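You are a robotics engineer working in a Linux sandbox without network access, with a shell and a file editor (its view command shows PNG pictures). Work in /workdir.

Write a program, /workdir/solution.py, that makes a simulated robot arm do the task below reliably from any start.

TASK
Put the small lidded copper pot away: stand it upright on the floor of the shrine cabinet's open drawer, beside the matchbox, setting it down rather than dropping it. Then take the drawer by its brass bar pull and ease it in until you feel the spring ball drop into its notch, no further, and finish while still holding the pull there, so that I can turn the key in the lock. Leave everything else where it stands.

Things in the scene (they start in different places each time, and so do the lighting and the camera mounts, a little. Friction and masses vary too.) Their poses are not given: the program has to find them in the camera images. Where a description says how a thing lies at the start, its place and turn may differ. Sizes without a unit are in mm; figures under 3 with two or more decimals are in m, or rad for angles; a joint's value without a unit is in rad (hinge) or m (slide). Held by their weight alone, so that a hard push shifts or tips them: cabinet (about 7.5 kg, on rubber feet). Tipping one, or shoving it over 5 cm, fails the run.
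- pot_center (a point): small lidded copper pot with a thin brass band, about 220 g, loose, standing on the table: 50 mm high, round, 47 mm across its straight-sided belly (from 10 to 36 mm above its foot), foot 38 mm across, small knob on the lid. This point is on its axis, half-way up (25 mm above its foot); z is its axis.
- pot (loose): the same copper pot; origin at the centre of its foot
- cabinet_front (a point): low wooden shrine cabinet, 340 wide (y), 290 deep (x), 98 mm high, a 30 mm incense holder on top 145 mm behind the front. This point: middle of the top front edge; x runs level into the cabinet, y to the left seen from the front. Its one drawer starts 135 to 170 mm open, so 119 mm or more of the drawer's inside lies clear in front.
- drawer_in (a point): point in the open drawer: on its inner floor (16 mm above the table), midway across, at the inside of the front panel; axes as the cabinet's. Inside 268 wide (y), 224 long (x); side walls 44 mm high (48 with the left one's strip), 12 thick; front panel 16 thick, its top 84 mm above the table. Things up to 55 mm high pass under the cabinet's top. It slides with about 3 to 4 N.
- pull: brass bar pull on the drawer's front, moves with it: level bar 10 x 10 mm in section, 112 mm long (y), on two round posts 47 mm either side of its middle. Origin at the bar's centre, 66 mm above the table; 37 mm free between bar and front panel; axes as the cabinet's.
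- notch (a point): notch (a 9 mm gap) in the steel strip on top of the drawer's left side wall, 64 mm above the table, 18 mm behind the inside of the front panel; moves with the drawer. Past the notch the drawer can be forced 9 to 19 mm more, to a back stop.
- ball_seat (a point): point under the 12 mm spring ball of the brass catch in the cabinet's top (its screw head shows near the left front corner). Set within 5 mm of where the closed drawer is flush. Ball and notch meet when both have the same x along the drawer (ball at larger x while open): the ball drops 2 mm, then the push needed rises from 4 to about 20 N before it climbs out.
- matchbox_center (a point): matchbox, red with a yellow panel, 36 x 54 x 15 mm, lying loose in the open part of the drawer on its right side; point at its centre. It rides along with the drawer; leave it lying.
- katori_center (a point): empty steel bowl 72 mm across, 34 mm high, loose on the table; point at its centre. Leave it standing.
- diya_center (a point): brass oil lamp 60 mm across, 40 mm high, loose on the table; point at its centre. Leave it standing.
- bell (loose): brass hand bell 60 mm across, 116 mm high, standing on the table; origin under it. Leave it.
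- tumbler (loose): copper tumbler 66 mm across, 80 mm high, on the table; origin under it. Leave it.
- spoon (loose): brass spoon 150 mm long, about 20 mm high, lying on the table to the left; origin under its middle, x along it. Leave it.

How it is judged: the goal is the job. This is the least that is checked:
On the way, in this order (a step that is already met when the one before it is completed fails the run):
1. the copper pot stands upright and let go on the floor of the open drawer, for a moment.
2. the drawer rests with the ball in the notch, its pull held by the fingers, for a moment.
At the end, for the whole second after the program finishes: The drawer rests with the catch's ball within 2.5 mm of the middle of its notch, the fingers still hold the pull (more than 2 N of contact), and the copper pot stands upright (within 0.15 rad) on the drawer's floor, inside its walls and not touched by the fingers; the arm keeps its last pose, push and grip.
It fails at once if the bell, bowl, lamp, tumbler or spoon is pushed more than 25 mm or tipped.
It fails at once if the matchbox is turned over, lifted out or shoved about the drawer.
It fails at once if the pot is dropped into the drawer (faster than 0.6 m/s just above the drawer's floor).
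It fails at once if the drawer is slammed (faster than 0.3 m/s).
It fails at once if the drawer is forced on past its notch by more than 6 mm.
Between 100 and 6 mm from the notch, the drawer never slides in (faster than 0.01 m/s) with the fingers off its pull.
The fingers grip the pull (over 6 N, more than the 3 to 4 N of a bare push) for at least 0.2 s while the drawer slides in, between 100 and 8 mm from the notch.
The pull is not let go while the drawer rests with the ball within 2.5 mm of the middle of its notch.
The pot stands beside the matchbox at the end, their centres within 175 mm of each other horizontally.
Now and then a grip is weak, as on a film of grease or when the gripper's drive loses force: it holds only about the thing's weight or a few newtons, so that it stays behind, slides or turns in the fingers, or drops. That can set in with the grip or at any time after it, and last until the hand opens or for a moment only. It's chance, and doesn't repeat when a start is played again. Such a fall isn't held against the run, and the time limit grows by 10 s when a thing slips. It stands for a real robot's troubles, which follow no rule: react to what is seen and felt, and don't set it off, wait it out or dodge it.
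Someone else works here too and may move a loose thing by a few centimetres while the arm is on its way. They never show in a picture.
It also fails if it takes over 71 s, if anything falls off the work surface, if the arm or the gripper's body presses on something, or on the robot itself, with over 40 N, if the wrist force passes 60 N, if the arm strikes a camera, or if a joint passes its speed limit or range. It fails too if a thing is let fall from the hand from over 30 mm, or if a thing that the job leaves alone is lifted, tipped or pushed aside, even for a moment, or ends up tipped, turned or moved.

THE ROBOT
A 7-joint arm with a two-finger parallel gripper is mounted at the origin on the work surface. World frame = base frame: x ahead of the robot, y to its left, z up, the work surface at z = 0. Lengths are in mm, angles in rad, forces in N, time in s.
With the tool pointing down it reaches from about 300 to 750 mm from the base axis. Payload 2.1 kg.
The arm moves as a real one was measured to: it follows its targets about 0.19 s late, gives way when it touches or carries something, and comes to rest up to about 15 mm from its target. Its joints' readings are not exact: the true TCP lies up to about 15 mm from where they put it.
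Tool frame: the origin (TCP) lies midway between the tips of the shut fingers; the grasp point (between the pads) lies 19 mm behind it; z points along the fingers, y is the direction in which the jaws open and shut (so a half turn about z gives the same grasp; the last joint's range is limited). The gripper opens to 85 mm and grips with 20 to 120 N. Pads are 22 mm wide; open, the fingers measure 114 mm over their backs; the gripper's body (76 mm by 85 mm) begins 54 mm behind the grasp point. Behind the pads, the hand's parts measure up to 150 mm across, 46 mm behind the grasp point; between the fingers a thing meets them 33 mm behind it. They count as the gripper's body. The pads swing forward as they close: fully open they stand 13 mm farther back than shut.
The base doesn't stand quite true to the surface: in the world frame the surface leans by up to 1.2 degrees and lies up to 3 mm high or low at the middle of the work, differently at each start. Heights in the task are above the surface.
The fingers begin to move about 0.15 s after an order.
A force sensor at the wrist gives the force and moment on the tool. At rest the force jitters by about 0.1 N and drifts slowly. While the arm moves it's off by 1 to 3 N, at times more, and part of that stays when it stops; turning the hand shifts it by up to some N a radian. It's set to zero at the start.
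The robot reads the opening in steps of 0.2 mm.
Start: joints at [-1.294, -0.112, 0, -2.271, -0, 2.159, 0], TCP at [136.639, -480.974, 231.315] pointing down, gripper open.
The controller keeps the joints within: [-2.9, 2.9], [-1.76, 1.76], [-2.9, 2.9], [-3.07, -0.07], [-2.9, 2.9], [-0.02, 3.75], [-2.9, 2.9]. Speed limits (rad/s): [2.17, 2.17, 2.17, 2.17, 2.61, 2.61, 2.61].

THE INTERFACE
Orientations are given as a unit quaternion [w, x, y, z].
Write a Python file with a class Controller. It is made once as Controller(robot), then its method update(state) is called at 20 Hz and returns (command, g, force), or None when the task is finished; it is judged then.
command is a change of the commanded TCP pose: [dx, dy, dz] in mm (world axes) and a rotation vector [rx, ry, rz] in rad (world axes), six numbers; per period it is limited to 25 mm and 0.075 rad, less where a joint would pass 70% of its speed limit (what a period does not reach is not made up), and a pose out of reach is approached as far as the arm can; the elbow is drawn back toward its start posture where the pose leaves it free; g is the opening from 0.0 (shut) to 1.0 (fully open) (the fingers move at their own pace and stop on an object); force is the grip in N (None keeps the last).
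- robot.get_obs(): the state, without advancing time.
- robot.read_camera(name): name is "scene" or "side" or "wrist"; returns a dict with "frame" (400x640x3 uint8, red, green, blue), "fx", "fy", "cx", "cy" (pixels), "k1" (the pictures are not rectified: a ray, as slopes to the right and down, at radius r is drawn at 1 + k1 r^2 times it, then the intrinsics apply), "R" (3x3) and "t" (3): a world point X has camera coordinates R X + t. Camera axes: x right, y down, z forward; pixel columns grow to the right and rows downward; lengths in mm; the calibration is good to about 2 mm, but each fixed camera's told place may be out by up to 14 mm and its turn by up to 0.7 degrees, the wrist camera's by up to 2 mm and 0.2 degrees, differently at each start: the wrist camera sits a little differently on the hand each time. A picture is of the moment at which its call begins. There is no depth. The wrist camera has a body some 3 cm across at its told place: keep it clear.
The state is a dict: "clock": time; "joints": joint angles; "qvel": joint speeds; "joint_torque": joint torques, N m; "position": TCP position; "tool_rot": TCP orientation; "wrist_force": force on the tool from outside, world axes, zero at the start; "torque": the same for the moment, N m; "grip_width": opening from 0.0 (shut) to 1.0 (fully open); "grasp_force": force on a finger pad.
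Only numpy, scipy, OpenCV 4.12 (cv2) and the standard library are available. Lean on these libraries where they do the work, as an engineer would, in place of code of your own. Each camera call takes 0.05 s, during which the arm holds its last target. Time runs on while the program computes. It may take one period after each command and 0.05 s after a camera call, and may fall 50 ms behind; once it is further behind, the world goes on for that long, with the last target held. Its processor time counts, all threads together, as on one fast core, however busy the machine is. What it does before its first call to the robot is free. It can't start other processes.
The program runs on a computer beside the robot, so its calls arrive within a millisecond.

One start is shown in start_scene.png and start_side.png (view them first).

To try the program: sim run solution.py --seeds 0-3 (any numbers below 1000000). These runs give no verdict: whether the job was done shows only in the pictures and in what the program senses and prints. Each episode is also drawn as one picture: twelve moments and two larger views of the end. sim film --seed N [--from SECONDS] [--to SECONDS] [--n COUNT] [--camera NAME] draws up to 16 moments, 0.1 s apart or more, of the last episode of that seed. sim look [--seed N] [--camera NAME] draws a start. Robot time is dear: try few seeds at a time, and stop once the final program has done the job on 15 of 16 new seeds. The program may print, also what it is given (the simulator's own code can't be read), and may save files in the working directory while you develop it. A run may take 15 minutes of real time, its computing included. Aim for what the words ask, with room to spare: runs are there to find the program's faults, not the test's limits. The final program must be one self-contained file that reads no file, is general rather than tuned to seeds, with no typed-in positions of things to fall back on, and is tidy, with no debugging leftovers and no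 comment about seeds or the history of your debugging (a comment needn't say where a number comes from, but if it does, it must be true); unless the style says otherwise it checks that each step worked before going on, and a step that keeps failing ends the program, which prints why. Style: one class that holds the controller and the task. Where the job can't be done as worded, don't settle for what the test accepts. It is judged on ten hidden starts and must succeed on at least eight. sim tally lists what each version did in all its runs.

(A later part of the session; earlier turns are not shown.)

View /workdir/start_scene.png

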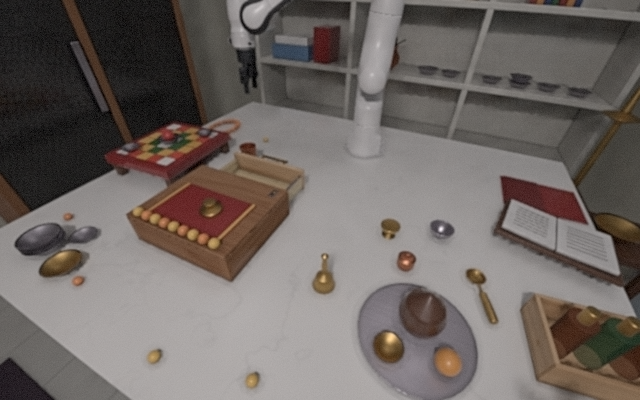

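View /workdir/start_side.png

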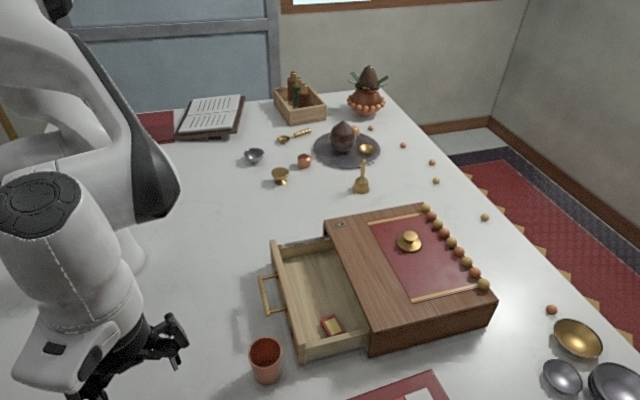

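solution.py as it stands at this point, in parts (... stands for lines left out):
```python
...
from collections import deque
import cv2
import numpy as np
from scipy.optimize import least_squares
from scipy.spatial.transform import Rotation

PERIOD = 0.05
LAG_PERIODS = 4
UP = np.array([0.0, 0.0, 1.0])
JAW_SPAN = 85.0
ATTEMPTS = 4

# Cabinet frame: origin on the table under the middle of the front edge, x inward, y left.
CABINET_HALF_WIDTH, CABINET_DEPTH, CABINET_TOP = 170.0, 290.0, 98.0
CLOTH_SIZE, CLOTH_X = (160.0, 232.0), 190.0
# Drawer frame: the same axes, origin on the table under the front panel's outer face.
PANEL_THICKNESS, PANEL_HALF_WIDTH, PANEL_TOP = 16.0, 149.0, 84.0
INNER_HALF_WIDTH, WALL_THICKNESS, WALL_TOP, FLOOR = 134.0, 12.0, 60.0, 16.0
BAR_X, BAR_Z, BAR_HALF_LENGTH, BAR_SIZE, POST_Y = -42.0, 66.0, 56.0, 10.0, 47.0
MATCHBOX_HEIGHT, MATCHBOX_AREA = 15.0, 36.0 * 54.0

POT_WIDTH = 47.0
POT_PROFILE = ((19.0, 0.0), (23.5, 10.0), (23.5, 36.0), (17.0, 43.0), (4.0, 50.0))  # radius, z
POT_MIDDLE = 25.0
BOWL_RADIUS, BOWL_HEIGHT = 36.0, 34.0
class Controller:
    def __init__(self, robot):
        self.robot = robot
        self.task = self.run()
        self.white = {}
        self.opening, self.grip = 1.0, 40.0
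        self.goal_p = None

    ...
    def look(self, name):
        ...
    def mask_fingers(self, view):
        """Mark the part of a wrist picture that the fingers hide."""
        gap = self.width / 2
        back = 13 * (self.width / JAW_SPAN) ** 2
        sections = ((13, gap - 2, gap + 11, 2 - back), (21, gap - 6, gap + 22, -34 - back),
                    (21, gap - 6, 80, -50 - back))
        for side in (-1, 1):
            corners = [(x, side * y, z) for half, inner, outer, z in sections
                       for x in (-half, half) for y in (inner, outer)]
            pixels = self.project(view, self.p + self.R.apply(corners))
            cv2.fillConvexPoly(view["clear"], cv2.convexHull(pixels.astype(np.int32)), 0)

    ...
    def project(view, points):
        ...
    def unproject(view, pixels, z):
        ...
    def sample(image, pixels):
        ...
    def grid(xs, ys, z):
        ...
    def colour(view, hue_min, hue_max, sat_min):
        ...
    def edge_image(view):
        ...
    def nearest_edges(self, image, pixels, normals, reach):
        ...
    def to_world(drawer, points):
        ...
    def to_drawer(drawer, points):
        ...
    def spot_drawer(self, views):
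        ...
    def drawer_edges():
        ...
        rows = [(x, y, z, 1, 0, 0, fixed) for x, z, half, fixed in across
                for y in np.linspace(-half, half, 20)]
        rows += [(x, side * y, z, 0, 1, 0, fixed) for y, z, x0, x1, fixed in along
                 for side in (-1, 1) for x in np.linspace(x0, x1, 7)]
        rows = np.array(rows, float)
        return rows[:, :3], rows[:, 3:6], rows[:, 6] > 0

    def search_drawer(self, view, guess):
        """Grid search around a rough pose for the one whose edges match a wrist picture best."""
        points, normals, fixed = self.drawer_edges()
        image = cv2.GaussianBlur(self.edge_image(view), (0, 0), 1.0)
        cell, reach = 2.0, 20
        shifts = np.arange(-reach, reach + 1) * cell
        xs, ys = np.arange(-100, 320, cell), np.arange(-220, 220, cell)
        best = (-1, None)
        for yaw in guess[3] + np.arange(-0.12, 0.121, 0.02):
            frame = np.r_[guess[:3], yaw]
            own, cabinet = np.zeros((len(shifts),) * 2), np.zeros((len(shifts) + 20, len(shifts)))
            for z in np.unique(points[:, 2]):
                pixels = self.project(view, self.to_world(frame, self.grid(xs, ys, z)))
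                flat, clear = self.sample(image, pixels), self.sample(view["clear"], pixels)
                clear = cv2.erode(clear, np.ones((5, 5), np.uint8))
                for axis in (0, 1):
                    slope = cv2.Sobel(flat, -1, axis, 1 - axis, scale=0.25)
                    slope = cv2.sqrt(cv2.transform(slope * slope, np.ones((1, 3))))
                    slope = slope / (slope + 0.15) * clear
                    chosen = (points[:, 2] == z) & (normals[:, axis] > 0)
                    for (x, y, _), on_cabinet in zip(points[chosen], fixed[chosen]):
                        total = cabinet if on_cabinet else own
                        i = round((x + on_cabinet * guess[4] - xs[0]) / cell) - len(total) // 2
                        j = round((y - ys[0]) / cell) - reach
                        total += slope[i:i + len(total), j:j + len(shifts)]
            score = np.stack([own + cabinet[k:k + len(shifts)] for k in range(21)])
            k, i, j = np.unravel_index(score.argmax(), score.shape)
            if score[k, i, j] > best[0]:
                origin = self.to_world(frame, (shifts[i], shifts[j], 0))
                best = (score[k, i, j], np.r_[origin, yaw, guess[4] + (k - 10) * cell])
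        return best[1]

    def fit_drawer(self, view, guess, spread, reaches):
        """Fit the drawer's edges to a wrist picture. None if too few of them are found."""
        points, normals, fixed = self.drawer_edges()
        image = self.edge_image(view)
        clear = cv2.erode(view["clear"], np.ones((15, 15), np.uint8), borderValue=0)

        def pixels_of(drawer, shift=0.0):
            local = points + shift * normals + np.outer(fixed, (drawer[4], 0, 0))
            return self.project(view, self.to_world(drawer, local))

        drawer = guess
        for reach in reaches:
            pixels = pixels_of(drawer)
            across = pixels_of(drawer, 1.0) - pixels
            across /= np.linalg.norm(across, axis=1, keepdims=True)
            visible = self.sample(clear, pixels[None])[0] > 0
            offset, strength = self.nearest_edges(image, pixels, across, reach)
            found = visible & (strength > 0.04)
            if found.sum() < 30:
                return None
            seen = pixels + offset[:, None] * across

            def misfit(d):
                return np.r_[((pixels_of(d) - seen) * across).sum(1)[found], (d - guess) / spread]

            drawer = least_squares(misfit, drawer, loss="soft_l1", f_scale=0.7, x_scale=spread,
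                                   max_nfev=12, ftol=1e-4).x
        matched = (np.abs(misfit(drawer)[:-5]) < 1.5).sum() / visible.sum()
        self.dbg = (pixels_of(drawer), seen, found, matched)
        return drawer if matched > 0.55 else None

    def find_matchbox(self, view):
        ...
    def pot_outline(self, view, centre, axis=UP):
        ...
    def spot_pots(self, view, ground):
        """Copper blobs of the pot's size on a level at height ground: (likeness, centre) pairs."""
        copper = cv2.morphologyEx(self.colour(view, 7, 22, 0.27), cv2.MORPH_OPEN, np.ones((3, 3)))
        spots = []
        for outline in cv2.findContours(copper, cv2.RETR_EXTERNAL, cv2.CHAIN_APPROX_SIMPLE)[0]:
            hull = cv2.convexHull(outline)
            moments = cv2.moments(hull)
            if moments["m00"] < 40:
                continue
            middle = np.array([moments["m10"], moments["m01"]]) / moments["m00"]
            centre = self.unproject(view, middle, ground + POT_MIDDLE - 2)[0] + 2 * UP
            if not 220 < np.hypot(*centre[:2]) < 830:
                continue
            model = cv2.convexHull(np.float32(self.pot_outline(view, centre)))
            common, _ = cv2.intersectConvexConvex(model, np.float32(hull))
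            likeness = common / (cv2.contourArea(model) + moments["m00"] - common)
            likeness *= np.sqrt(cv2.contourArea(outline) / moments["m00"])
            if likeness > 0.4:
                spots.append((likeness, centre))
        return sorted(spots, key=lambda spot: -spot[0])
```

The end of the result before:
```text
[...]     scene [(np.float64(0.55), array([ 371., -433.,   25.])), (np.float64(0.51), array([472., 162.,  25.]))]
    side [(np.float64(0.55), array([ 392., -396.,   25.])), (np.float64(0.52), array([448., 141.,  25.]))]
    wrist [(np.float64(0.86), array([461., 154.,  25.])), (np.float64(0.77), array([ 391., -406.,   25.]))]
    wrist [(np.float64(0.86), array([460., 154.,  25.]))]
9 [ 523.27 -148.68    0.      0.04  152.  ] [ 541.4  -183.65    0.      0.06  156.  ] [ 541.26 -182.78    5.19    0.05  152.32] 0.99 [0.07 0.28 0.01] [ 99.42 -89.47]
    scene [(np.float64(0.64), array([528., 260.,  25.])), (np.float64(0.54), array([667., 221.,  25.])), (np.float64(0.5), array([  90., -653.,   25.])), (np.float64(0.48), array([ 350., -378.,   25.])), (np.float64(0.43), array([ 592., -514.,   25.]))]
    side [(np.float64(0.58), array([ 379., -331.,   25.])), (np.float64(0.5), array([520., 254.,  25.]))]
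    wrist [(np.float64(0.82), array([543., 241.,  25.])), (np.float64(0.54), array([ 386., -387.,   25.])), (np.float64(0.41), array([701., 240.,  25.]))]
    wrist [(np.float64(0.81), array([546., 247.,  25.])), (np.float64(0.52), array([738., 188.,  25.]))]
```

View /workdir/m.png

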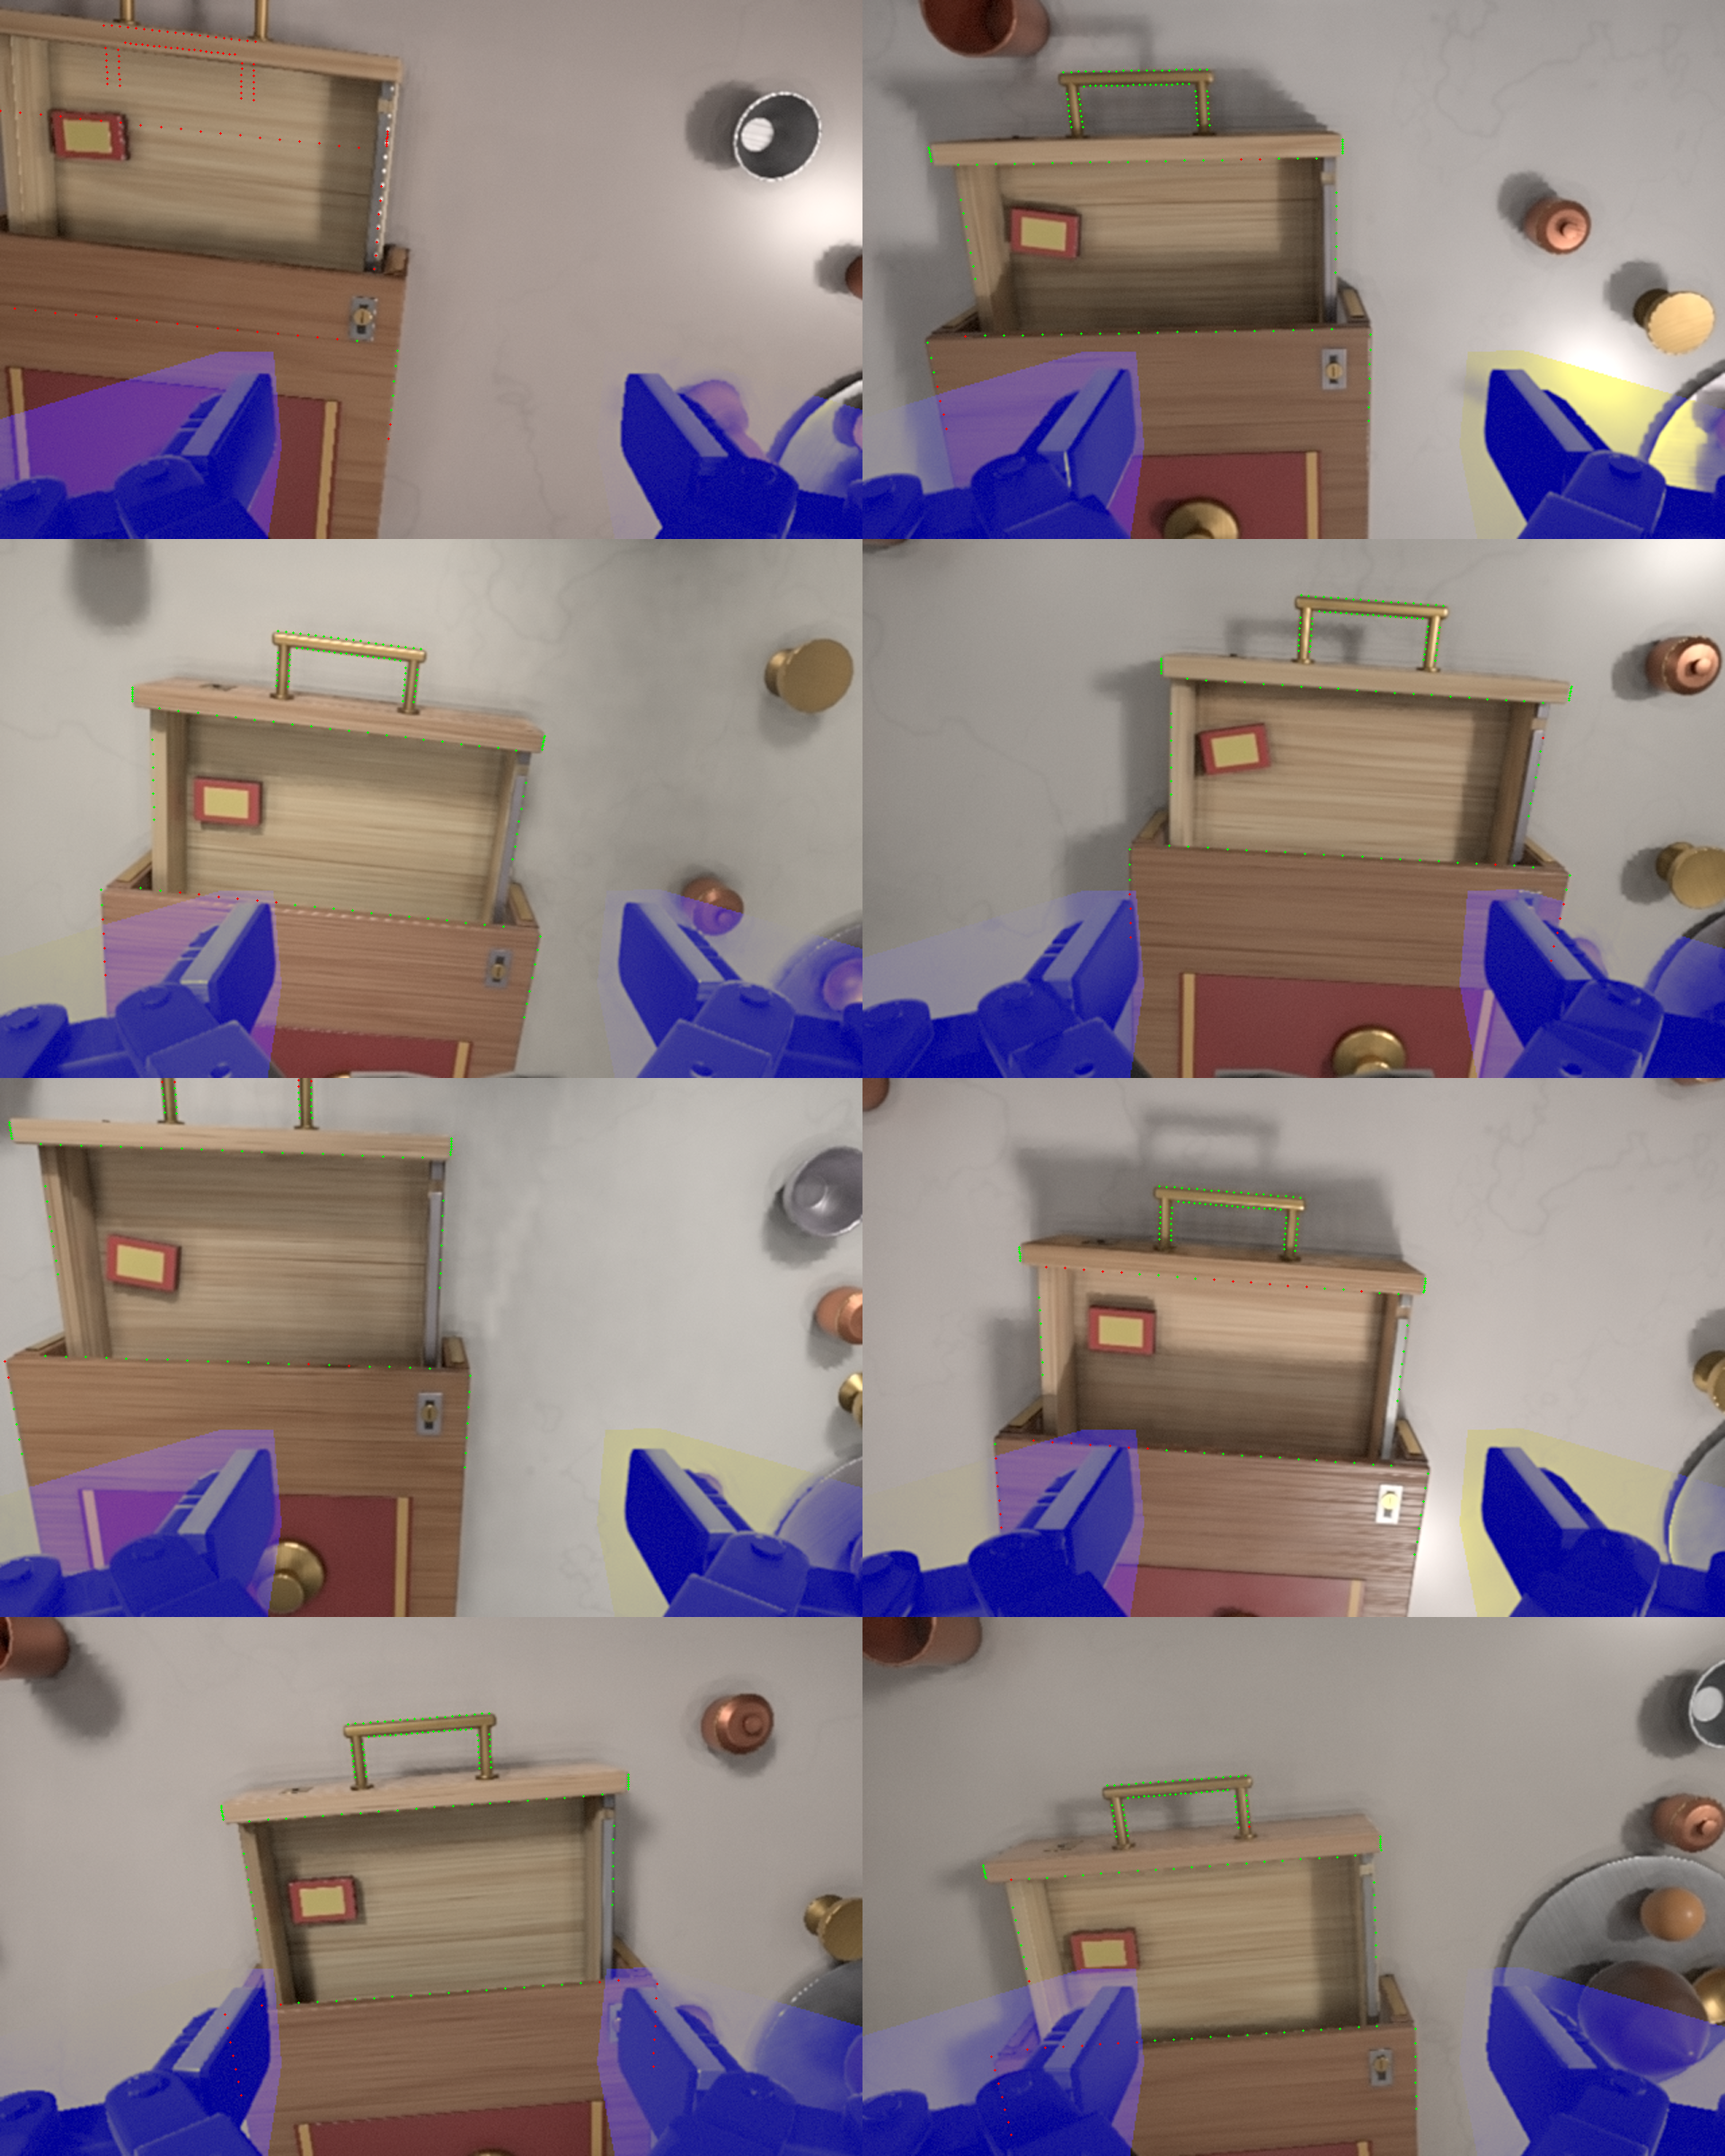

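```bash
cd /workdir; cat > dev/common.py <<'E'
import sys,pickle,cv2,numpy as np,time,glob
sys.path.insert(0,'/workdir')
from solution import *
np.set_printoptions(precision=2,suppress=True,linewidth=170)
Controller.run=getattr(Controller,"run",lambda s:None)
class Rb:
    def read_camera(s,n): return s.c
def look(C,c):
    C.robot.c=c; st=c['st']; C.p=st['position']; C.R=Rotation.from_quat(np.roll(st['tool_rot'],-1)); C.width=st['grip_width']*85
    return C.look(c['name'])
E
cat > dev/t2.py <<'E'
from common import *
rows=[]
for s in range(2,10):
    log,pics=pickle.load(open(f'dev/d/sv_{s}.pkl','rb'))
    C=Controller(Rb()); V=[look(C,c) for c in pics]; r=[]
    for v in (V[0],V[1],V[3]):
        sp=C.spot_pots(v,0)
        for sel in ((1,-1) if v['name']!='wrist' else (1,)):
            c=[b for a,b in sp if b[1]*sel>0 and b[1]>-500]
            if not c: r.append(np.zeros((240,240,3),np.uint8)); continue
            o=C.pot_outline(v,c[0]); m=o.mean(0).astype(int)-(20 if v['name']!='wrist' else 30); k=6 if v['name']!='wrist' else 4
            A=np.float32([[k,0,-k*m[0]],[0,k,-k*m[1]]])
            im=cv2.warpAffine(v['frame'][...,::-1].copy(),A,(240,240),flags=cv2.INTER_CUBIC)
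            mk=cv2.warpAffine(C.colour(v,7,22,.27),A,(240,240),flags=cv2.INTER_NEAREST)
            cv2.drawContours(im,cv2.findContours(mk,0,1)[0],-1,(255,0,0))
            cv2.polylines(im,[cv2.convexHull(((o-m)*k).astype(np.int32))],True,(0,255,0)); r.append(im)
    rows.append(np.hstack(r))
cv2.imwrite('m.png',np.vstack(rows))
E
python3 dev/t2.py
```

View /workdir/m.png

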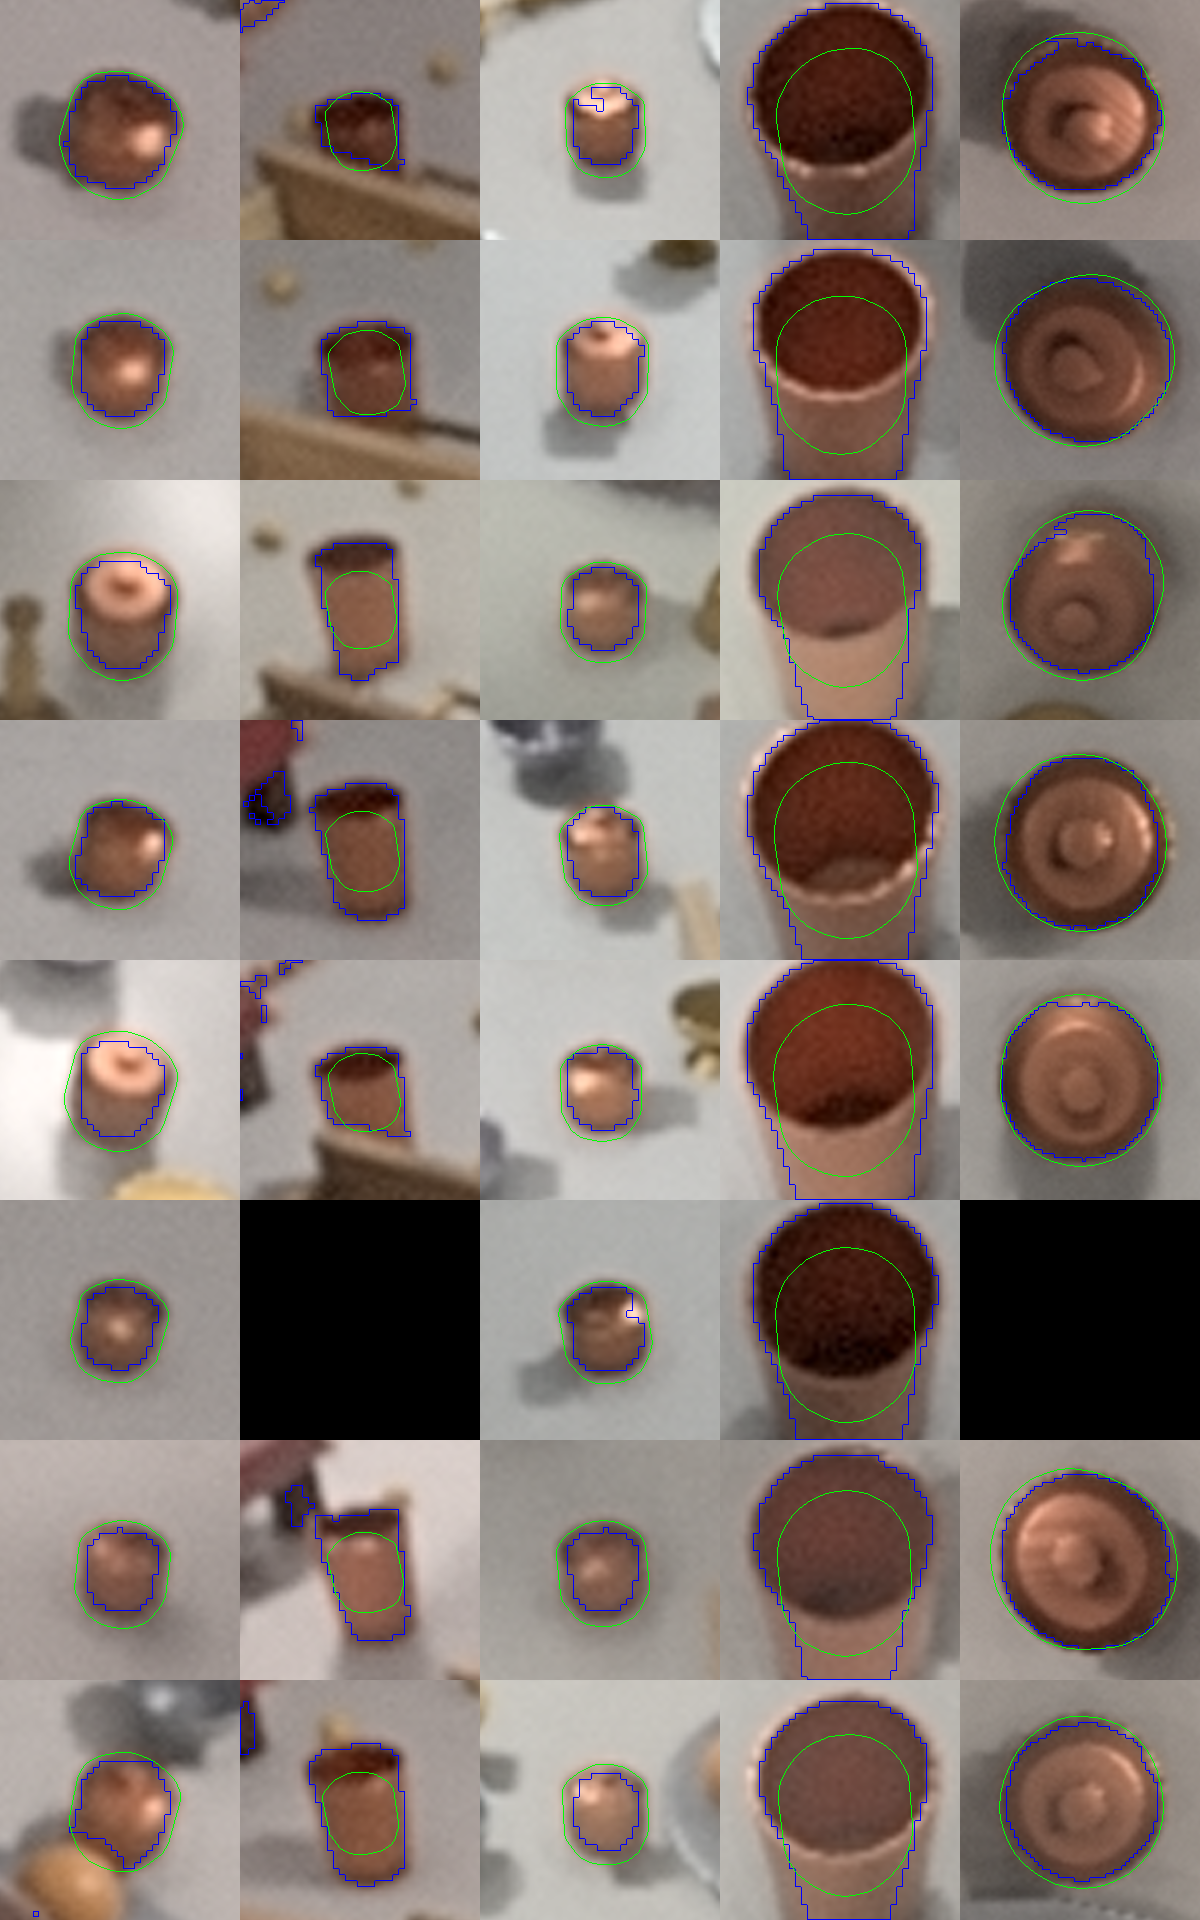

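```bash
cd /workdir; python3 - <<'E'
s=open('solution.py').read()
s=s.replace('''        self.goal_p = None
''','''        self.goal = None
        self.forces = deque(maxlen=3)

    def update(self, state):
        self.clock = state["clock"]
        self.p = np.array(state["position"], float)
        self.R = Rotation.from_quat(np.roll(state["tool_rot"], -1))
        self.width = state["grip_width"] * JAW_SPAN
        self.squeeze = state["grasp_force"]
        self.forces.append(np.array(state["wrist_force"], float))
        self.force = np.mean(self.forces, axis=0)
        if self.goal is None:
            tool_x = self.R.apply((1, 0, 0))
            self.goal = np.r_[self.p, np.arctan2(tool_x[1], tool_x[0]), 0.0, 0.0]
            self.recent = deque([self.goal.copy()], maxlen=LAG_PERIODS)
            self.sent_p, self.sent_R = self.p, self.R
            self.trim = np.zeros(6)
        try:
            return next(self.task, None)
        except RuntimeError as reason:
            print(f"Stopped at {self.clock:.1f} s: {reason}.")
            return None

    # ------------------------------------------------------------------ moving

    @staticmethod
    def pose(position, yaw, pitch=0.0, roll=0.0):
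        """A tool pose; with no pitch or roll the tool points down, its x axis at the given yaw."""
        return np.r_[position, yaw, pitch, roll]

    @staticmethod
    def rotation(pose):
        return Rotation.from_euler("ZYX", pose[3:] + (0, 0, np.pi))

    def error(self, pose):
        return np.r_[pose[:3] - self.p, (self.rotation(pose) * self.R.inv()).as_rotvec()]

    def step(self, gain=0.0):
        """One period's command toward the goal. The trim takes up the arm's standing error."""
        self.trim += gain * np.clip(self.error(self.recent[0]), -TRIM_STEP, TRIM_STEP)
        self.trim = np.clip(self.trim, -TRIM_LIMIT, TRIM_LIMIT)
        self.recent.append(self.goal.copy())
        p = self.goal[:3] + self.trim[:3]
        R = Rotation.from_rotvec(self.trim[3:]) * self.rotation(self.goal)
        command = np.r_[p - self.sent_p, (R * self.sent_R.inv()).as_rotvec()]
        self.sent_p, self.sent_R = p, R
        return command, self.opening, self.grip

    def wait(self, seconds):
        for _ in range(round(seconds / PERIOD)):
            yield self.step()

    def move(self, pose, speed=380.0, stop=None):
        """Go straight to a pose at up to the given speed. False if stop() cut the move short."""
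        start = self.goal.copy()
        distance, turn = np.linalg.norm(pose[:3] - start[:3]), np.linalg.norm(pose[3:] - start[3:])
        seconds = max(1.5 * distance / speed, 1.5 * turn / TURN_SPEED,
                      np.sqrt(6 * distance / ACCELERATION), np.sqrt(turn / 2), PERIOD)
        for u in np.linspace(0, 1, int(np.ceil(seconds / PERIOD)) + 1)[1:]:
            if stop and stop():
                return False
            self.goal = start + (pose - start) * u * u * (3 - 2 * u)
            yield self.step(TRIM_GAIN if speed < 150 else 0.0)
        return True

    def settle(self, tolerance=1.5, stop=None):
        """Let the arm come to rest at the goal. False if stop() cut the wait short."""
        for count in range(30):
            if stop and stop():
                return False
            before = self.p
            yield self.step(TRIM_GAIN if count >= LAG_PERIODS else 0.0)
            error = self.error(self.goal)
            if (count > LAG_PERIODS and np.linalg.norm(self.p - before) < 0.3
                    and np.linalg.norm(error[:3]) < tolerance
                    and np.linalg.norm(error[3:]) < 0.012 * tolerance):
                break
        return True

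    def go(self, pose, speed=380.0, tolerance=1.5, stop=None):
        return (yield from self.move(pose, speed, stop)) and (yield from self.settle(tolerance, stop))

    def raised(self, z):
        """The goal with its height changed to z."""
        return np.r_[self.goal[:2], z, self.goal[3:]]

    def bump_guard(self, limit=12.0):
        """A test for the wrist force having changed from its present value by over the limit."""
        rest = self.force
        return lambda: np.linalg.norm(self.force - rest) > limit

    def set_jaws(self, gap):
        """Order an opening and wait until the fingers have stopped."""
        self.opening = gap / JAW_SPAN
        yield from self.wait(0.25)
        for _ in range(30):
            before = self.width
            yield from self.wait(0.1)
            if abs(self.width - before) < 0.3:
                break
''')
s=s.replace('''ATTEMPTS = 4
''','''ATTEMPTS = 4
ACCELERATION, TURN_SPEED = 1200.0, 1.2
TRIM_GAIN = 0.13
TRIM_STEP = np.repeat([6.0, 0.03], 3)
TRIM_LIMIT = np.repeat([20.0, 0.08], 3)
CAMERA_OFFSET = 71.0
''')
s=s.replace('''        sections = ((13, gap - 2, gap + 11, 2 - back), (21, gap - 6, gap + 22, -34 - back),
                    (21, gap - 6, 80, -50 - back))
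        for side in (-1, 1):
            corners = [(x, side * y, z) for half, inner, outer, z in sections
                       for x in (-half, half) for y in (inner, outer)]
            pixels = self.project(view, self.p + self.R.apply(corners))
            cv2.fillConvexPoly(view["clear"], cv2.convexHull(pixels.astype(np.int32)), 0)
''','''        pad = ((13, gap - 2, gap + 11, 2 - back), (16, gap - 2, gap + 20, -38 - back))
        links = ((21, gap - 8, gap + 36, -38 - back), (21, gap - 15, 80, -70))
        for side in (-1, 1):
            for part in (pad, links):
                corners = [(x, side * y, z) for half, inner, outer, z in part
                           for x in (-half, half) for y in (inner, outer)]
                pixels = self.project(view, self.p + self.R.apply(corners))
                cv2.fillConvexPoly(view["clear"], cv2.convexHull(pixels.astype(np.int32)), 0)
''')
s=s.replace("def search_drawer(self, view, guess):","def search_drawer(self, view, guess, shift, turn):")
s=s.replace("cell, reach = 2.0, 20\n","cell = 2.0\n        reach = round(shift / cell)\n")
s=s.replace("np.arange(-100, 320, cell), np.arange(-220, 220, cell)","np.arange(-56 - shift, 280 + shift, cell), np.arange(-180 - shift, 180 + shift, cell)")
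s=s.replace("np.arange(-0.12, 0.121, 0.02)","np.arange(-turn, turn + 0.001, 0.02)")
s=s.replace("matched > 0.55","matched > 0.72")
s=s.replace('''        copper = cv2.morphologyEx(self.colour(view, 7, 22, 0.27), cv2.MORPH_OPEN, np.ones((3, 3)))
''','''        copper = cv2.erode(self.colour(view, 7, 22, 0.25), np.ones((3, 3)))
        copper = cv2.dilate(copper, cv2.getStructuringElement(cv2.MORPH_ELLIPSE, (5, 5)))
''').replace('if moments["m00"] < 40','if moments["m00"] < 60')
s+='''
    def fit_pot(self, view, guess):
        """Fit an upright pot's silhouette to a wrist picture: (centre, share of edge matched)."""
        angles = np.linspace(0, 2 * np.pi, 60, endpoint=False)
        normals = np.c_[np.cos(angles), np.sin(angles)]
        image = self.edge_image(view)

        def rim(centre):
            outline = self.pot_outline(view, centre)
            return outline[np.argmax(outline @ normals.T, axis=0)]

        centre = guess
        for reach in (6, 3, 2):
            pixels = rim(centre)
            visible = self.sample(view["clear"], pixels[None])[0] > 0
            offset, strength = self.nearest_edges(image, pixels, normals, reach)
            found = visible & (strength > 0.04)
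            seen = pixels + offset[:, None] * normals

            def misfit(c):
                return np.r_[((rim(c) - seen) * normals).sum(1)[found], (c - guess) / 10]

            centre = least_squares(misfit, centre, loss="soft_l1", f_scale=0.7, max_nfev=10,
                                   ftol=1e-4).x
        matched = (np.abs(misfit(centre)[:-3]) < 1.5).sum() / max(visible.sum(), 20)
        self.dbg = (rim(centre), seen, found, matched)
        return centre, matched

    def measure_pot(self, view, near, radius=90.0):
        """Centre of the upright pot seen within the radius of where it is expected, or None."""
        for likeness, centre in self.spot_pots(view, near[2] - POT_MIDDLE):
            if likeness > 0.6 and np.linalg.norm(centre - near) < radius:
                centre, matched = self.fit_pot(view, centre)
                if matched > 0.7:
                    return centre
        return None

    def likely_pots(self, views):
        """Places that look like the pot in the fixed cameras, the best supported first."""
        spots = [self.spot_pots(view, 0.0) for view in views]
        ranked = []
        for _, centre in sum(spots, []):
            near = [max(((k, c) for k, c in found if np.linalg.norm(c - centre) < 50),
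                        key=lambda spot: spot[0], default=(0.0, centre)) for found in spots]
            ranked.append((sum(k ** 3 for k, _ in near), np.mean([c for _, c in near], axis=0)))
        places = []
        for _, centre in sorted(ranked, key=lambda spot: -spot[0]):
            if all(np.linalg.norm(centre - other) > 60 for other in places):
                places.append(centre)
        return places

    def free_yaw(self, view, pot):
        """The hand's yaw at which the fingers have most room around the pot."""
        offsets = np.arange(-150.0, 151.0, 2.0)
        local = self.grid(offsets, offsets, 0.0)
        radius = np.hypot(local[..., 0], local[..., 1])
        pixels = self.project(view, pot + local + 5 * UP)
        coloured = cv2.morphologyEx(self.colour(view, -180, 180, 0.2), cv2.MORPH_OPEN, np.ones((3, 3)))
        clutter = self.sample(coloured, pixels).astype(np.float32)

        # The steel things are as grey as shadows: they show by their sharp rims.
        grey = cv2.cvtColor(view["frame"], cv2.COLOR_RGB2GRAY)
        rims = cv2.dilate(cv2.Canny(grey, 40, 90), np.ones((3, 3))) & view["clear"]
        clutter = np.maximum(clutter, 0.3 * self.sample(rims, pixels))
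        flat = self.sample(grey, self.project(view, pot + local + (BOWL_HEIGHT - POT_MIDDLE) * UP))
        bowls = cv2.HoughCircles(flat, cv2.HOUGH_GRADIENT, 1, 20, param1=60, param2=16,
                                 minRadius=int(BOWL_RADIUS / 2) - 1, maxRadius=int(BOWL_RADIUS / 2) + 1)
        for j, i, r in ([] if bowls is None else bowls[0]):
            cv2.circle(clutter, (round(j), round(i)), round(r), 1.0, -1)
        clutter[radius < POT_WIDTH / 2 + 7] = 0
        self.dbg2 = clutter

        bearing = np.arctan2(pot[1], pot[0])
        costs = {}
        for yaw in bearing + np.linspace(-1.6, 1.6, 33):
            x, y, _ = np.abs(self.to_drawer((0, 0, 0, yaw), local)).transpose(2, 0, 1)
            gap = np.hypot(np.maximum(x - 12, 0), np.maximum(y - 55, 0))
            costs[yaw] = (clutter * np.exp(-gap / 12)).sum() + 1.5 * abs(yaw - self.goal[3])
        return min(costs, key=costs.get)

    # ------------------------------------------------------------------ the task

    def run(self):
        yield self.step()
        views = [self.look("scene"), self.look("side")]
        places = self.likely_pots(views)
        yield from self.locate_drawer(views)
        for _ in range(ATTEMPTS):
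            pot, yaw = yield from self.locate_pot(places)
            if (yield from self.pick_pot(pot, yaw)) and (yield from self.place_pot()):
                break
            places = [pot] + self.likely_pots([self.look("scene"), self.look("side")])
        else:
            raise RuntimeError("the pot could not be put into the drawer")
        yield from self.take_pull()
        yield from self.ease_in()
        print(f"Done at {self.clock:.1f} s: the pot is in the drawer and the ball in its notch.")

    def locate_drawer(self, views):
        guess = self.spot_drawer(views)
        if guess is None:
            raise RuntimeError("the cabinet was not seen")
        for x, y in ((40, 0), (10, 30), (70, -30)):
            yield from self.go(self.pose(self.to_world(guess, (x, y, 420)), guess[3]), tolerance=8)
            view = self.look("wrist")
            rough = self.search_drawer(view, guess, 60, 0.1)
            self.drawer = self.fit_drawer(view, rough, np.array([10, 10, 10, 0.05, 10]), (5, 3, 2))
            if self.drawer is not None:
                self.matchbox = self.find_matchbox(view)
                if self.matchbox is not None:
                    return
        raise RuntimeError("the drawer and its matchbox were not recognised")

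    def locate_pot(self, places):
        """Look at each likely place from above: the pot's centre and a free yaw to take it at."""
        for place in places[:3]:
            yaw = np.arctan2(place[1], place[0])
            ahead = np.array([np.cos(yaw), np.sin(yaw), 0.0])
            yield from self.go(self.pose(place + 10 * ahead + 240 * UP, yaw), tolerance=8)
            view = self.look("wrist")
            pot = self.measure_pot(view, place)
            if pot is not None:
                return pot, self.free_yaw(view, pot)
        raise RuntimeError("the pot was not found")

    def pot_lost(self):
        return abs(self.width - POT_WIDTH) > 6

    def pick_pot(self, pot, yaw):
        """Grip the pot's belly and lift it. False if that failed; the hand is then open and up."""
        self.opening = 1.0
        yield from self.go(self.pose(pot + 125 * UP, yaw), tolerance=4)
        pot = self.measure_pot(self.look("wrist"), pot, 12)
        if pot is not None:
            self.opening = 72 / JAW_SPAN
            yield from self.go(self.pose(pot + 45 * UP, yaw), 140)
            pot = self.measure_pot(self.look("wrist"), pot, 12)
        if pot is None:
            yield from self.move(self.raised(180))
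            return False
        self.ground = pot[2] - POT_MIDDLE
        if (yield from self.go(self.pose(pot - 15 * UP, yaw), 100, stop=self.bump_guard())):
            yield from self.set_jaws(0)
            self.foot_drop = self.p[2] - self.ground
            if (yield from self.move(self.raised(self.ground + 150), 200, self.pot_lost)):
                return True
        yield from self.set_jaws(72)
        yield from self.move(self.raised(180))
        return False

    def place_pot(self):
        """Carry the pot to the drawer and set it down by feel. False if it was lost on the way."""
        spot = (PANEL_THICKNESS + 54, self.matchbox[1] + 100, FLOOR + self.foot_drop)
        target = self.to_world(self.drawer, spot)
        above = self.pose(np.r_[target[:2], self.goal[2]], self.drawer[3])
        if not (yield from self.go(above, 300, 4, self.pot_lost)):
            return False
        self.look("wrist")
        if not (yield from self.go(self.raised(target[2] + 18), 140, stop=self.pot_lost)):
            return False
        rest = self.force
        while self.force[2] - rest[2] < 4:
            if self.p[2] < target[2] - 12:
                raise RuntimeError("the drawer's floor was not felt")
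            self.goal[2] -= 20 * PERIOD
            yield self.step()
        self.goal[2] += 3
        yield from self.wait(0.3)
        yield from self.set_jaws(72)
        self.placed = self.p + (POT_MIDDLE - self.foot_drop) * UP
        yield from self.move(self.raised(self.drawer[2] + 150), 200)
        return True

    def take_pull(self):
        yaw = self.drawer[3] - np.pi / 2
        self.opening = 1.0
        yield from self.go(self.pose(self.to_world(self.drawer, (15, -10, 220)), yaw), tolerance=4)
        view = self.look("wrist")
        rough = self.search_drawer(view, self.drawer, 20, 0.02)
        drawer = self.fit_drawer(view, rough, np.array([10, 10, 10, 0.05, 10]), (5, 3, 2))
        if drawer is None:
            raise RuntimeError("the pull was not recognised")
        self.drawer = drawer
        self.measure_pot(view, self.placed)
        self.opening = 36 / JAW_SPAN
        yaw = self.drawer[3] - np.pi / 2
        yield from self.go(self.pose(self.to_world(drawer, (BAR_X, 0, 105)), yaw))
        self.look("wrist")
        hold = self.pose(self.to_world(drawer, (BAR_X, 0, BAR_Z - 9)), yaw)
        if not (yield from self.go(hold, 100, stop=self.bump_guard())):
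            raise RuntimeError("bumped")
        self.rest = self.force
        yield from self.set_jaws(0)
        self.look("wrist")

    def ease_in(self):
        inward = self.to_world(self.drawer, (1, 0, 0)) - self.drawer[:3]
        speed = 0.0
        while True:
            left = self.drawer[4] + BAR_X - self.to_drawer(self.drawer, self.p)[0]
            push = (self.rest - self.force) @ inward
            if push > 12 or left < -12:
                break
            speed = min(speed + 5, np.clip(1.5 * (left - 18), 6, 50))
            self.goal[:3] += speed * PERIOD * inward
            yield self.step()
        yield from self.wait(1.0)
        self.look("wrist")
'''
open('solution.py','w').write(s)
E
cat > dev/tail.py <<'E'


import pickle as _pk, functools as _ft, inspect as _in
np.set_printoptions(precision=2,suppress=True,linewidth=170)
_B=Controller
class _Rob:
    def __init__(s,r,c): s.r=r; s.c=c
    def read_camera(s,n):
        v=s.r.read_camera(n); s.c._pics.append(dict(v,name=n,st=s.c._st)); return v
class Controller(_B):
    def __init__(s,robot):
        s._pics=[]; s._log=[]; s._ev=[]; _B.__init__(s,_Rob(robot,s))
    def update(s,st):
        s._st=st
        try: r=_B.update(s,st)
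        except Exception:
            import traceback; traceback.print_exc(); r=None
        s._log.append(dict(st,goal=s.goal.copy(),trim=s.trim.copy(),open=s.opening))
        if r is None:
            k=f"{s._pics[0]['t'][0]:.3f}"; print('id',k)
            keep={a:getattr(s,a) for a in ('drawer','rest','matchbox','placed') if hasattr(s,a)}
            _pk.dump((s._log,s._pics,s._ev,keep),open(f'/workdir/dev/d/r_{k}.pkl','wb'))
        return r
def _say(s,n,r,extra=''):
    s._ev.append((s.clock,n,r,len(s._pics)-1)); print(f'{s.clock:5.1f} {n} -> {r} {extra}')
def _wrap(n):
    f=getattr(_B,n)
    if _in.isgeneratorfunction(f):
        def g(s,*a,**k):
            r=yield from f(s,*a,**k); _say(s,n,r,f'p={s.p.round(1)} w={s.width:.1f} sq={s.squeeze:.0f}'); return r
    else:
        def g(s,*a,**k):
            r=f(s,*a,**k); _say(s,n,r); return r
    setattr(Controller,n,g)
for _n in 'spot_drawer fit_drawer find_matchbox fit_pot likely_pots free_yaw pick_pot place_pot take_pull ease_in set_down right_pot pot_in_hand regrip'.split():
    if hasattr(_B,_n): _wrap(_n)
E
cat > dev/go.sh <<'E'
#!/bin/bash
cd /workdir; cat solution.py dev/tail.py > dev/logged.py
sim run dev/logged.py --seeds $1 > dev/last.txt
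awk '/^seed [0-9]+:/{s=$2; sub(":","",s)} /^ +id /{system("mv dev/d/r_"$2".pkl dev/d/run_"s".pkl")}' dev/last.txt
cat dev/last.txt >> dev/all.txt; cat dev/last.txt
E
chmod +x dev/go.sh
cat > dev/t3.py <<'E'
from common import *
ims=[]
for s in range(2,10):
    log,pics=pickle.load(open(f'dev/d/sv_{s}.pkl','rb'))
    C=Controller(Rb()); V=[look(C,c) for c in pics]; C.goal=np.zeros(6)
    pl=C.likely_pots(V[:2]); print(s,pl)
    t=time.process_time();p=C.measure_pot(V[3],pl[0]);t1=time.process_time()
    if p is None: continue
    y=C.free_yaw(V[3],p); print('  ',p,C.dbg[3],y,t1-t,time.process_time()-t1)
    o=np.arange(-150,151,2.); im=C.sample(V[3]['frame'][...,::-1].copy(),C.project(V[3],p+C.grid(o,o,5)))
    im2=cv2.cvtColor((C.dbg2*255).astype(np.uint8),cv2.COLOR_GRAY2BGR)
    for i in (im,im2): cv2.line(i,(int(75+27*np.cos(y)),int(75-27*np.sin(y))),(int(75-27*np.cos(y)),int(75+27*np.sin(y))),(0,0,255))
    ims.append(np.vstack([im,im2]))
cv2.imwrite('m.png',cv2.resize(np.hstack(ims),None,fx=1.8,fy=1.8))
E
python3 dev/t3.py
```

View /workdir/m.png

```text
2 [array([604.52, 327.84,  25.  ]), array([ 281.49, -393.5 ,   25.  ]), array([ 337.06, -356.28,   25.  ]), array([ 135.42, -616.2 ,   25.  ])]
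   [632.84 315.26 -35.1 ] 1.0 0.7621796904510834 0.018355471999999873 0.024362697000000155
3 [array([556.48, 135.46,  25.  ]), array([ 750.76, -348.21,   25.  ]), array([ 357.34, -334.85,   25.  ]), array([ 311.24, -661.06,   25.  ]), array([ 603.87, -515.44,   25.  ])]
   [564.8  124.25  -4.  ] 0.95 0.31653967984513837 0.019500244999999916 0.0233314280000001
4 [array([671.18, 167.9 ,  25.  ]), array([ 341.27, -318.21,   25.  ])]
   [701.6  160.12  15.61] 1.0 -0.17562581043376432 0.017293623999999896 0.023646435999999937
5 [array([464.13, 238.05,  25.  ]), array([ 601.14, -536.89,   25.  ]), array([ 349.31, -397.43,   25.  ])]
   [477.08 227.2    4.62] 1.0 -1.1555514870072319 0.016134882000000017 0.023872405000000096
6 [array([565.15, 290.24,  25.  ]), array([  73.94, -681.98,   25.  ]), array([ 281.07, -456.29,   25.  ]), array([ 303.41, -690.89,   25.  ]), array([ 520.79, -289.41,   25.  ]), array([ 335.1 , -373.93,   25.  ]), array([ 445.26, -687.88,   25.  ])]
   [578.63 274.08   3.79] 1.0 0.14235511107672255 0.015389832000000103 0.02397973600000003
7 [array([340.75, 241.1 ,  25.  ]), array([ 584.53, -511.19,   25.  ]), array([ 282.6, -665.1,   25. ]), array([  97.69, -636.23,   25.  ]), array([ 367.47, -416.72,   25.  ])]
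8 [array([459.62, 151.35,  25.  ]), array([ 391.53, -397.24,   25.  ]), array([ 598.17, -537.66,   25.  ])]
   [458.67 147.3  -13.19] 1.0 1.0107452101742025 0.016352662999999934 0.02295381799999996
9 [array([523.44, 256.89,  25.  ]), array([ 592.34, -513.61,   25.  ]), array([ 378.18, -333.  ,   25.  ]), array([  83.3 , -666.82,   25.  ]), array([663.95, 223.29,  25.  ])]
   [548.   246.61   6.03] 1.0 -0.2771255403349222 0.015556091999999966 0.020330387000000005
```

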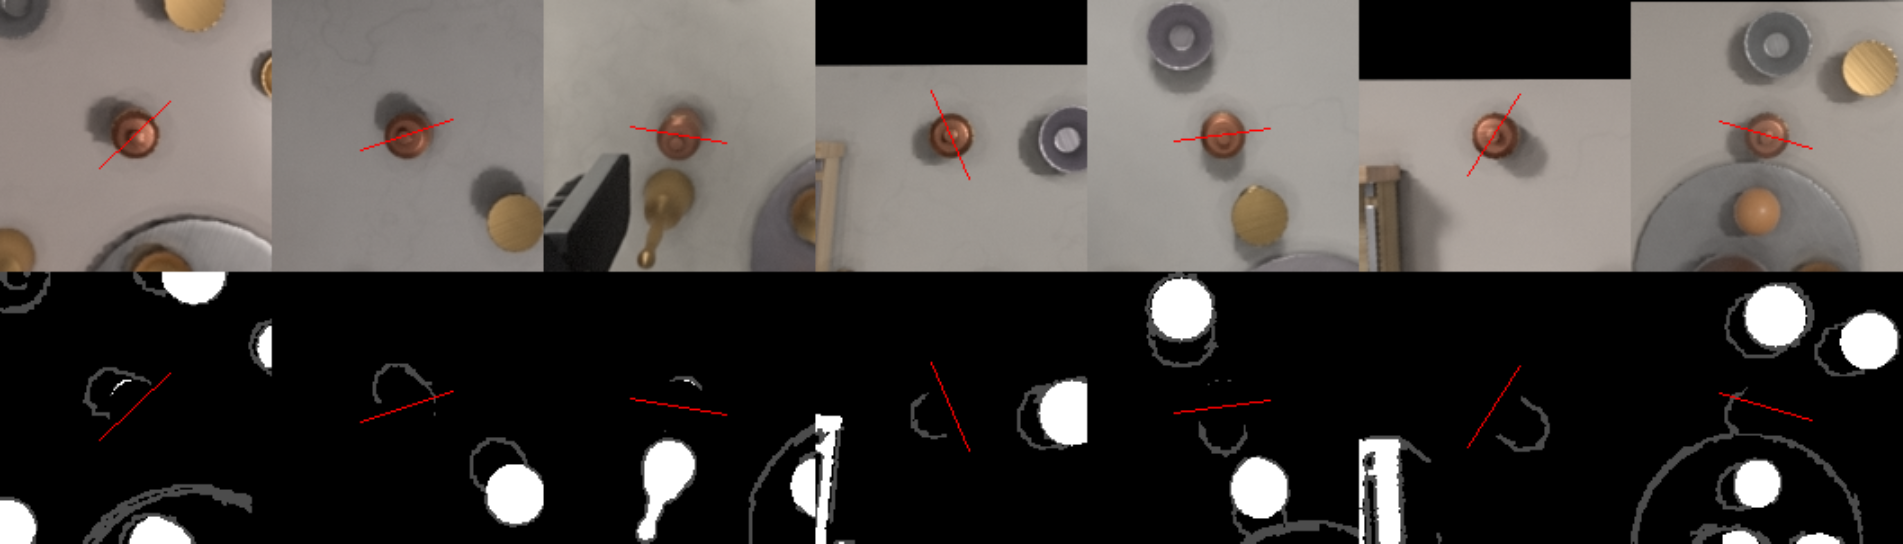

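```bash
cd /workdir; cat > dev/t4.py <<'E'
from common import *
def mk(g,wl,wc):
    def f(view):
        r,gg,b=cv2.split(np.power(view['rgb']+0.01,g)/g/0.45**g)
        return cv2.merge([wl*(r+gg+b),wc*(r-gg),wc*(gg-b)])
    return f
for g,wl,wc in ((.01,.2,1.5),(1,.2,1.5),(1,.4,1.5),(1,.05,2),(2.2,.2,1.5)):
  out=[];dz=[]
  for s in (2,3,4,5,6,8,9):
    log,pics=pickle.load(open(f'dev/d/sv_{s}.pkl','rb'))
    C=Controller(Rb()); C.edge_image=mk(g,wl,wc); V=[look(C,c) for c in pics]; C.goal=np.zeros(6)
    pl=C.likely_pots(V[:2]); p=C.measure_pot(V[3],pl[0]); out.append(np.nan if p is None else p[2])
    d=C.fit_drawer(V[2],C.search_drawer(V[2],C.spot_drawer(V[:2]),60,.1),np.array([10,10,10,.05,10]),(5,3,2)); dz.append(np.nan if d is None else d[2])
  print(g,wl,wc,np.array(out),np.array(dz))
E
python3 dev/t4.py
```

```text
0.01 0.2 1.5 [-37.91 -22.78  15.24   2.3    3.5  -15.4    4.62] [  nan  2.3   5.78 -0.83 10.16  2.43  5.3 ]
1 0.2 1.5 [-15.71  17.97  21.13  18.04  15.71   1.12  16.43] [  nan  2.23  6.22 -1.76 10.34  2.34  5.  ]
1 0.4 1.5 [-25.84  22.99  26.11  17.91  20.67  -0.82  17.53] [  nan  2.63  6.51 -1.51 10.66  2.73  4.75]
1 0.05 2 [-7.69 -1.11 12.35 18.31  4.2  -1.26  8.91] [ 1.12  1.29  5.49 -1.78  9.31  2.29  5.55]
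2.2 0.2 1.5 [-27.2   26.77   5.59  31.72  23.8   14.57 -25.78] [  nan  2.58  6.77 -3.6  10.82  2.67  4.92]
```

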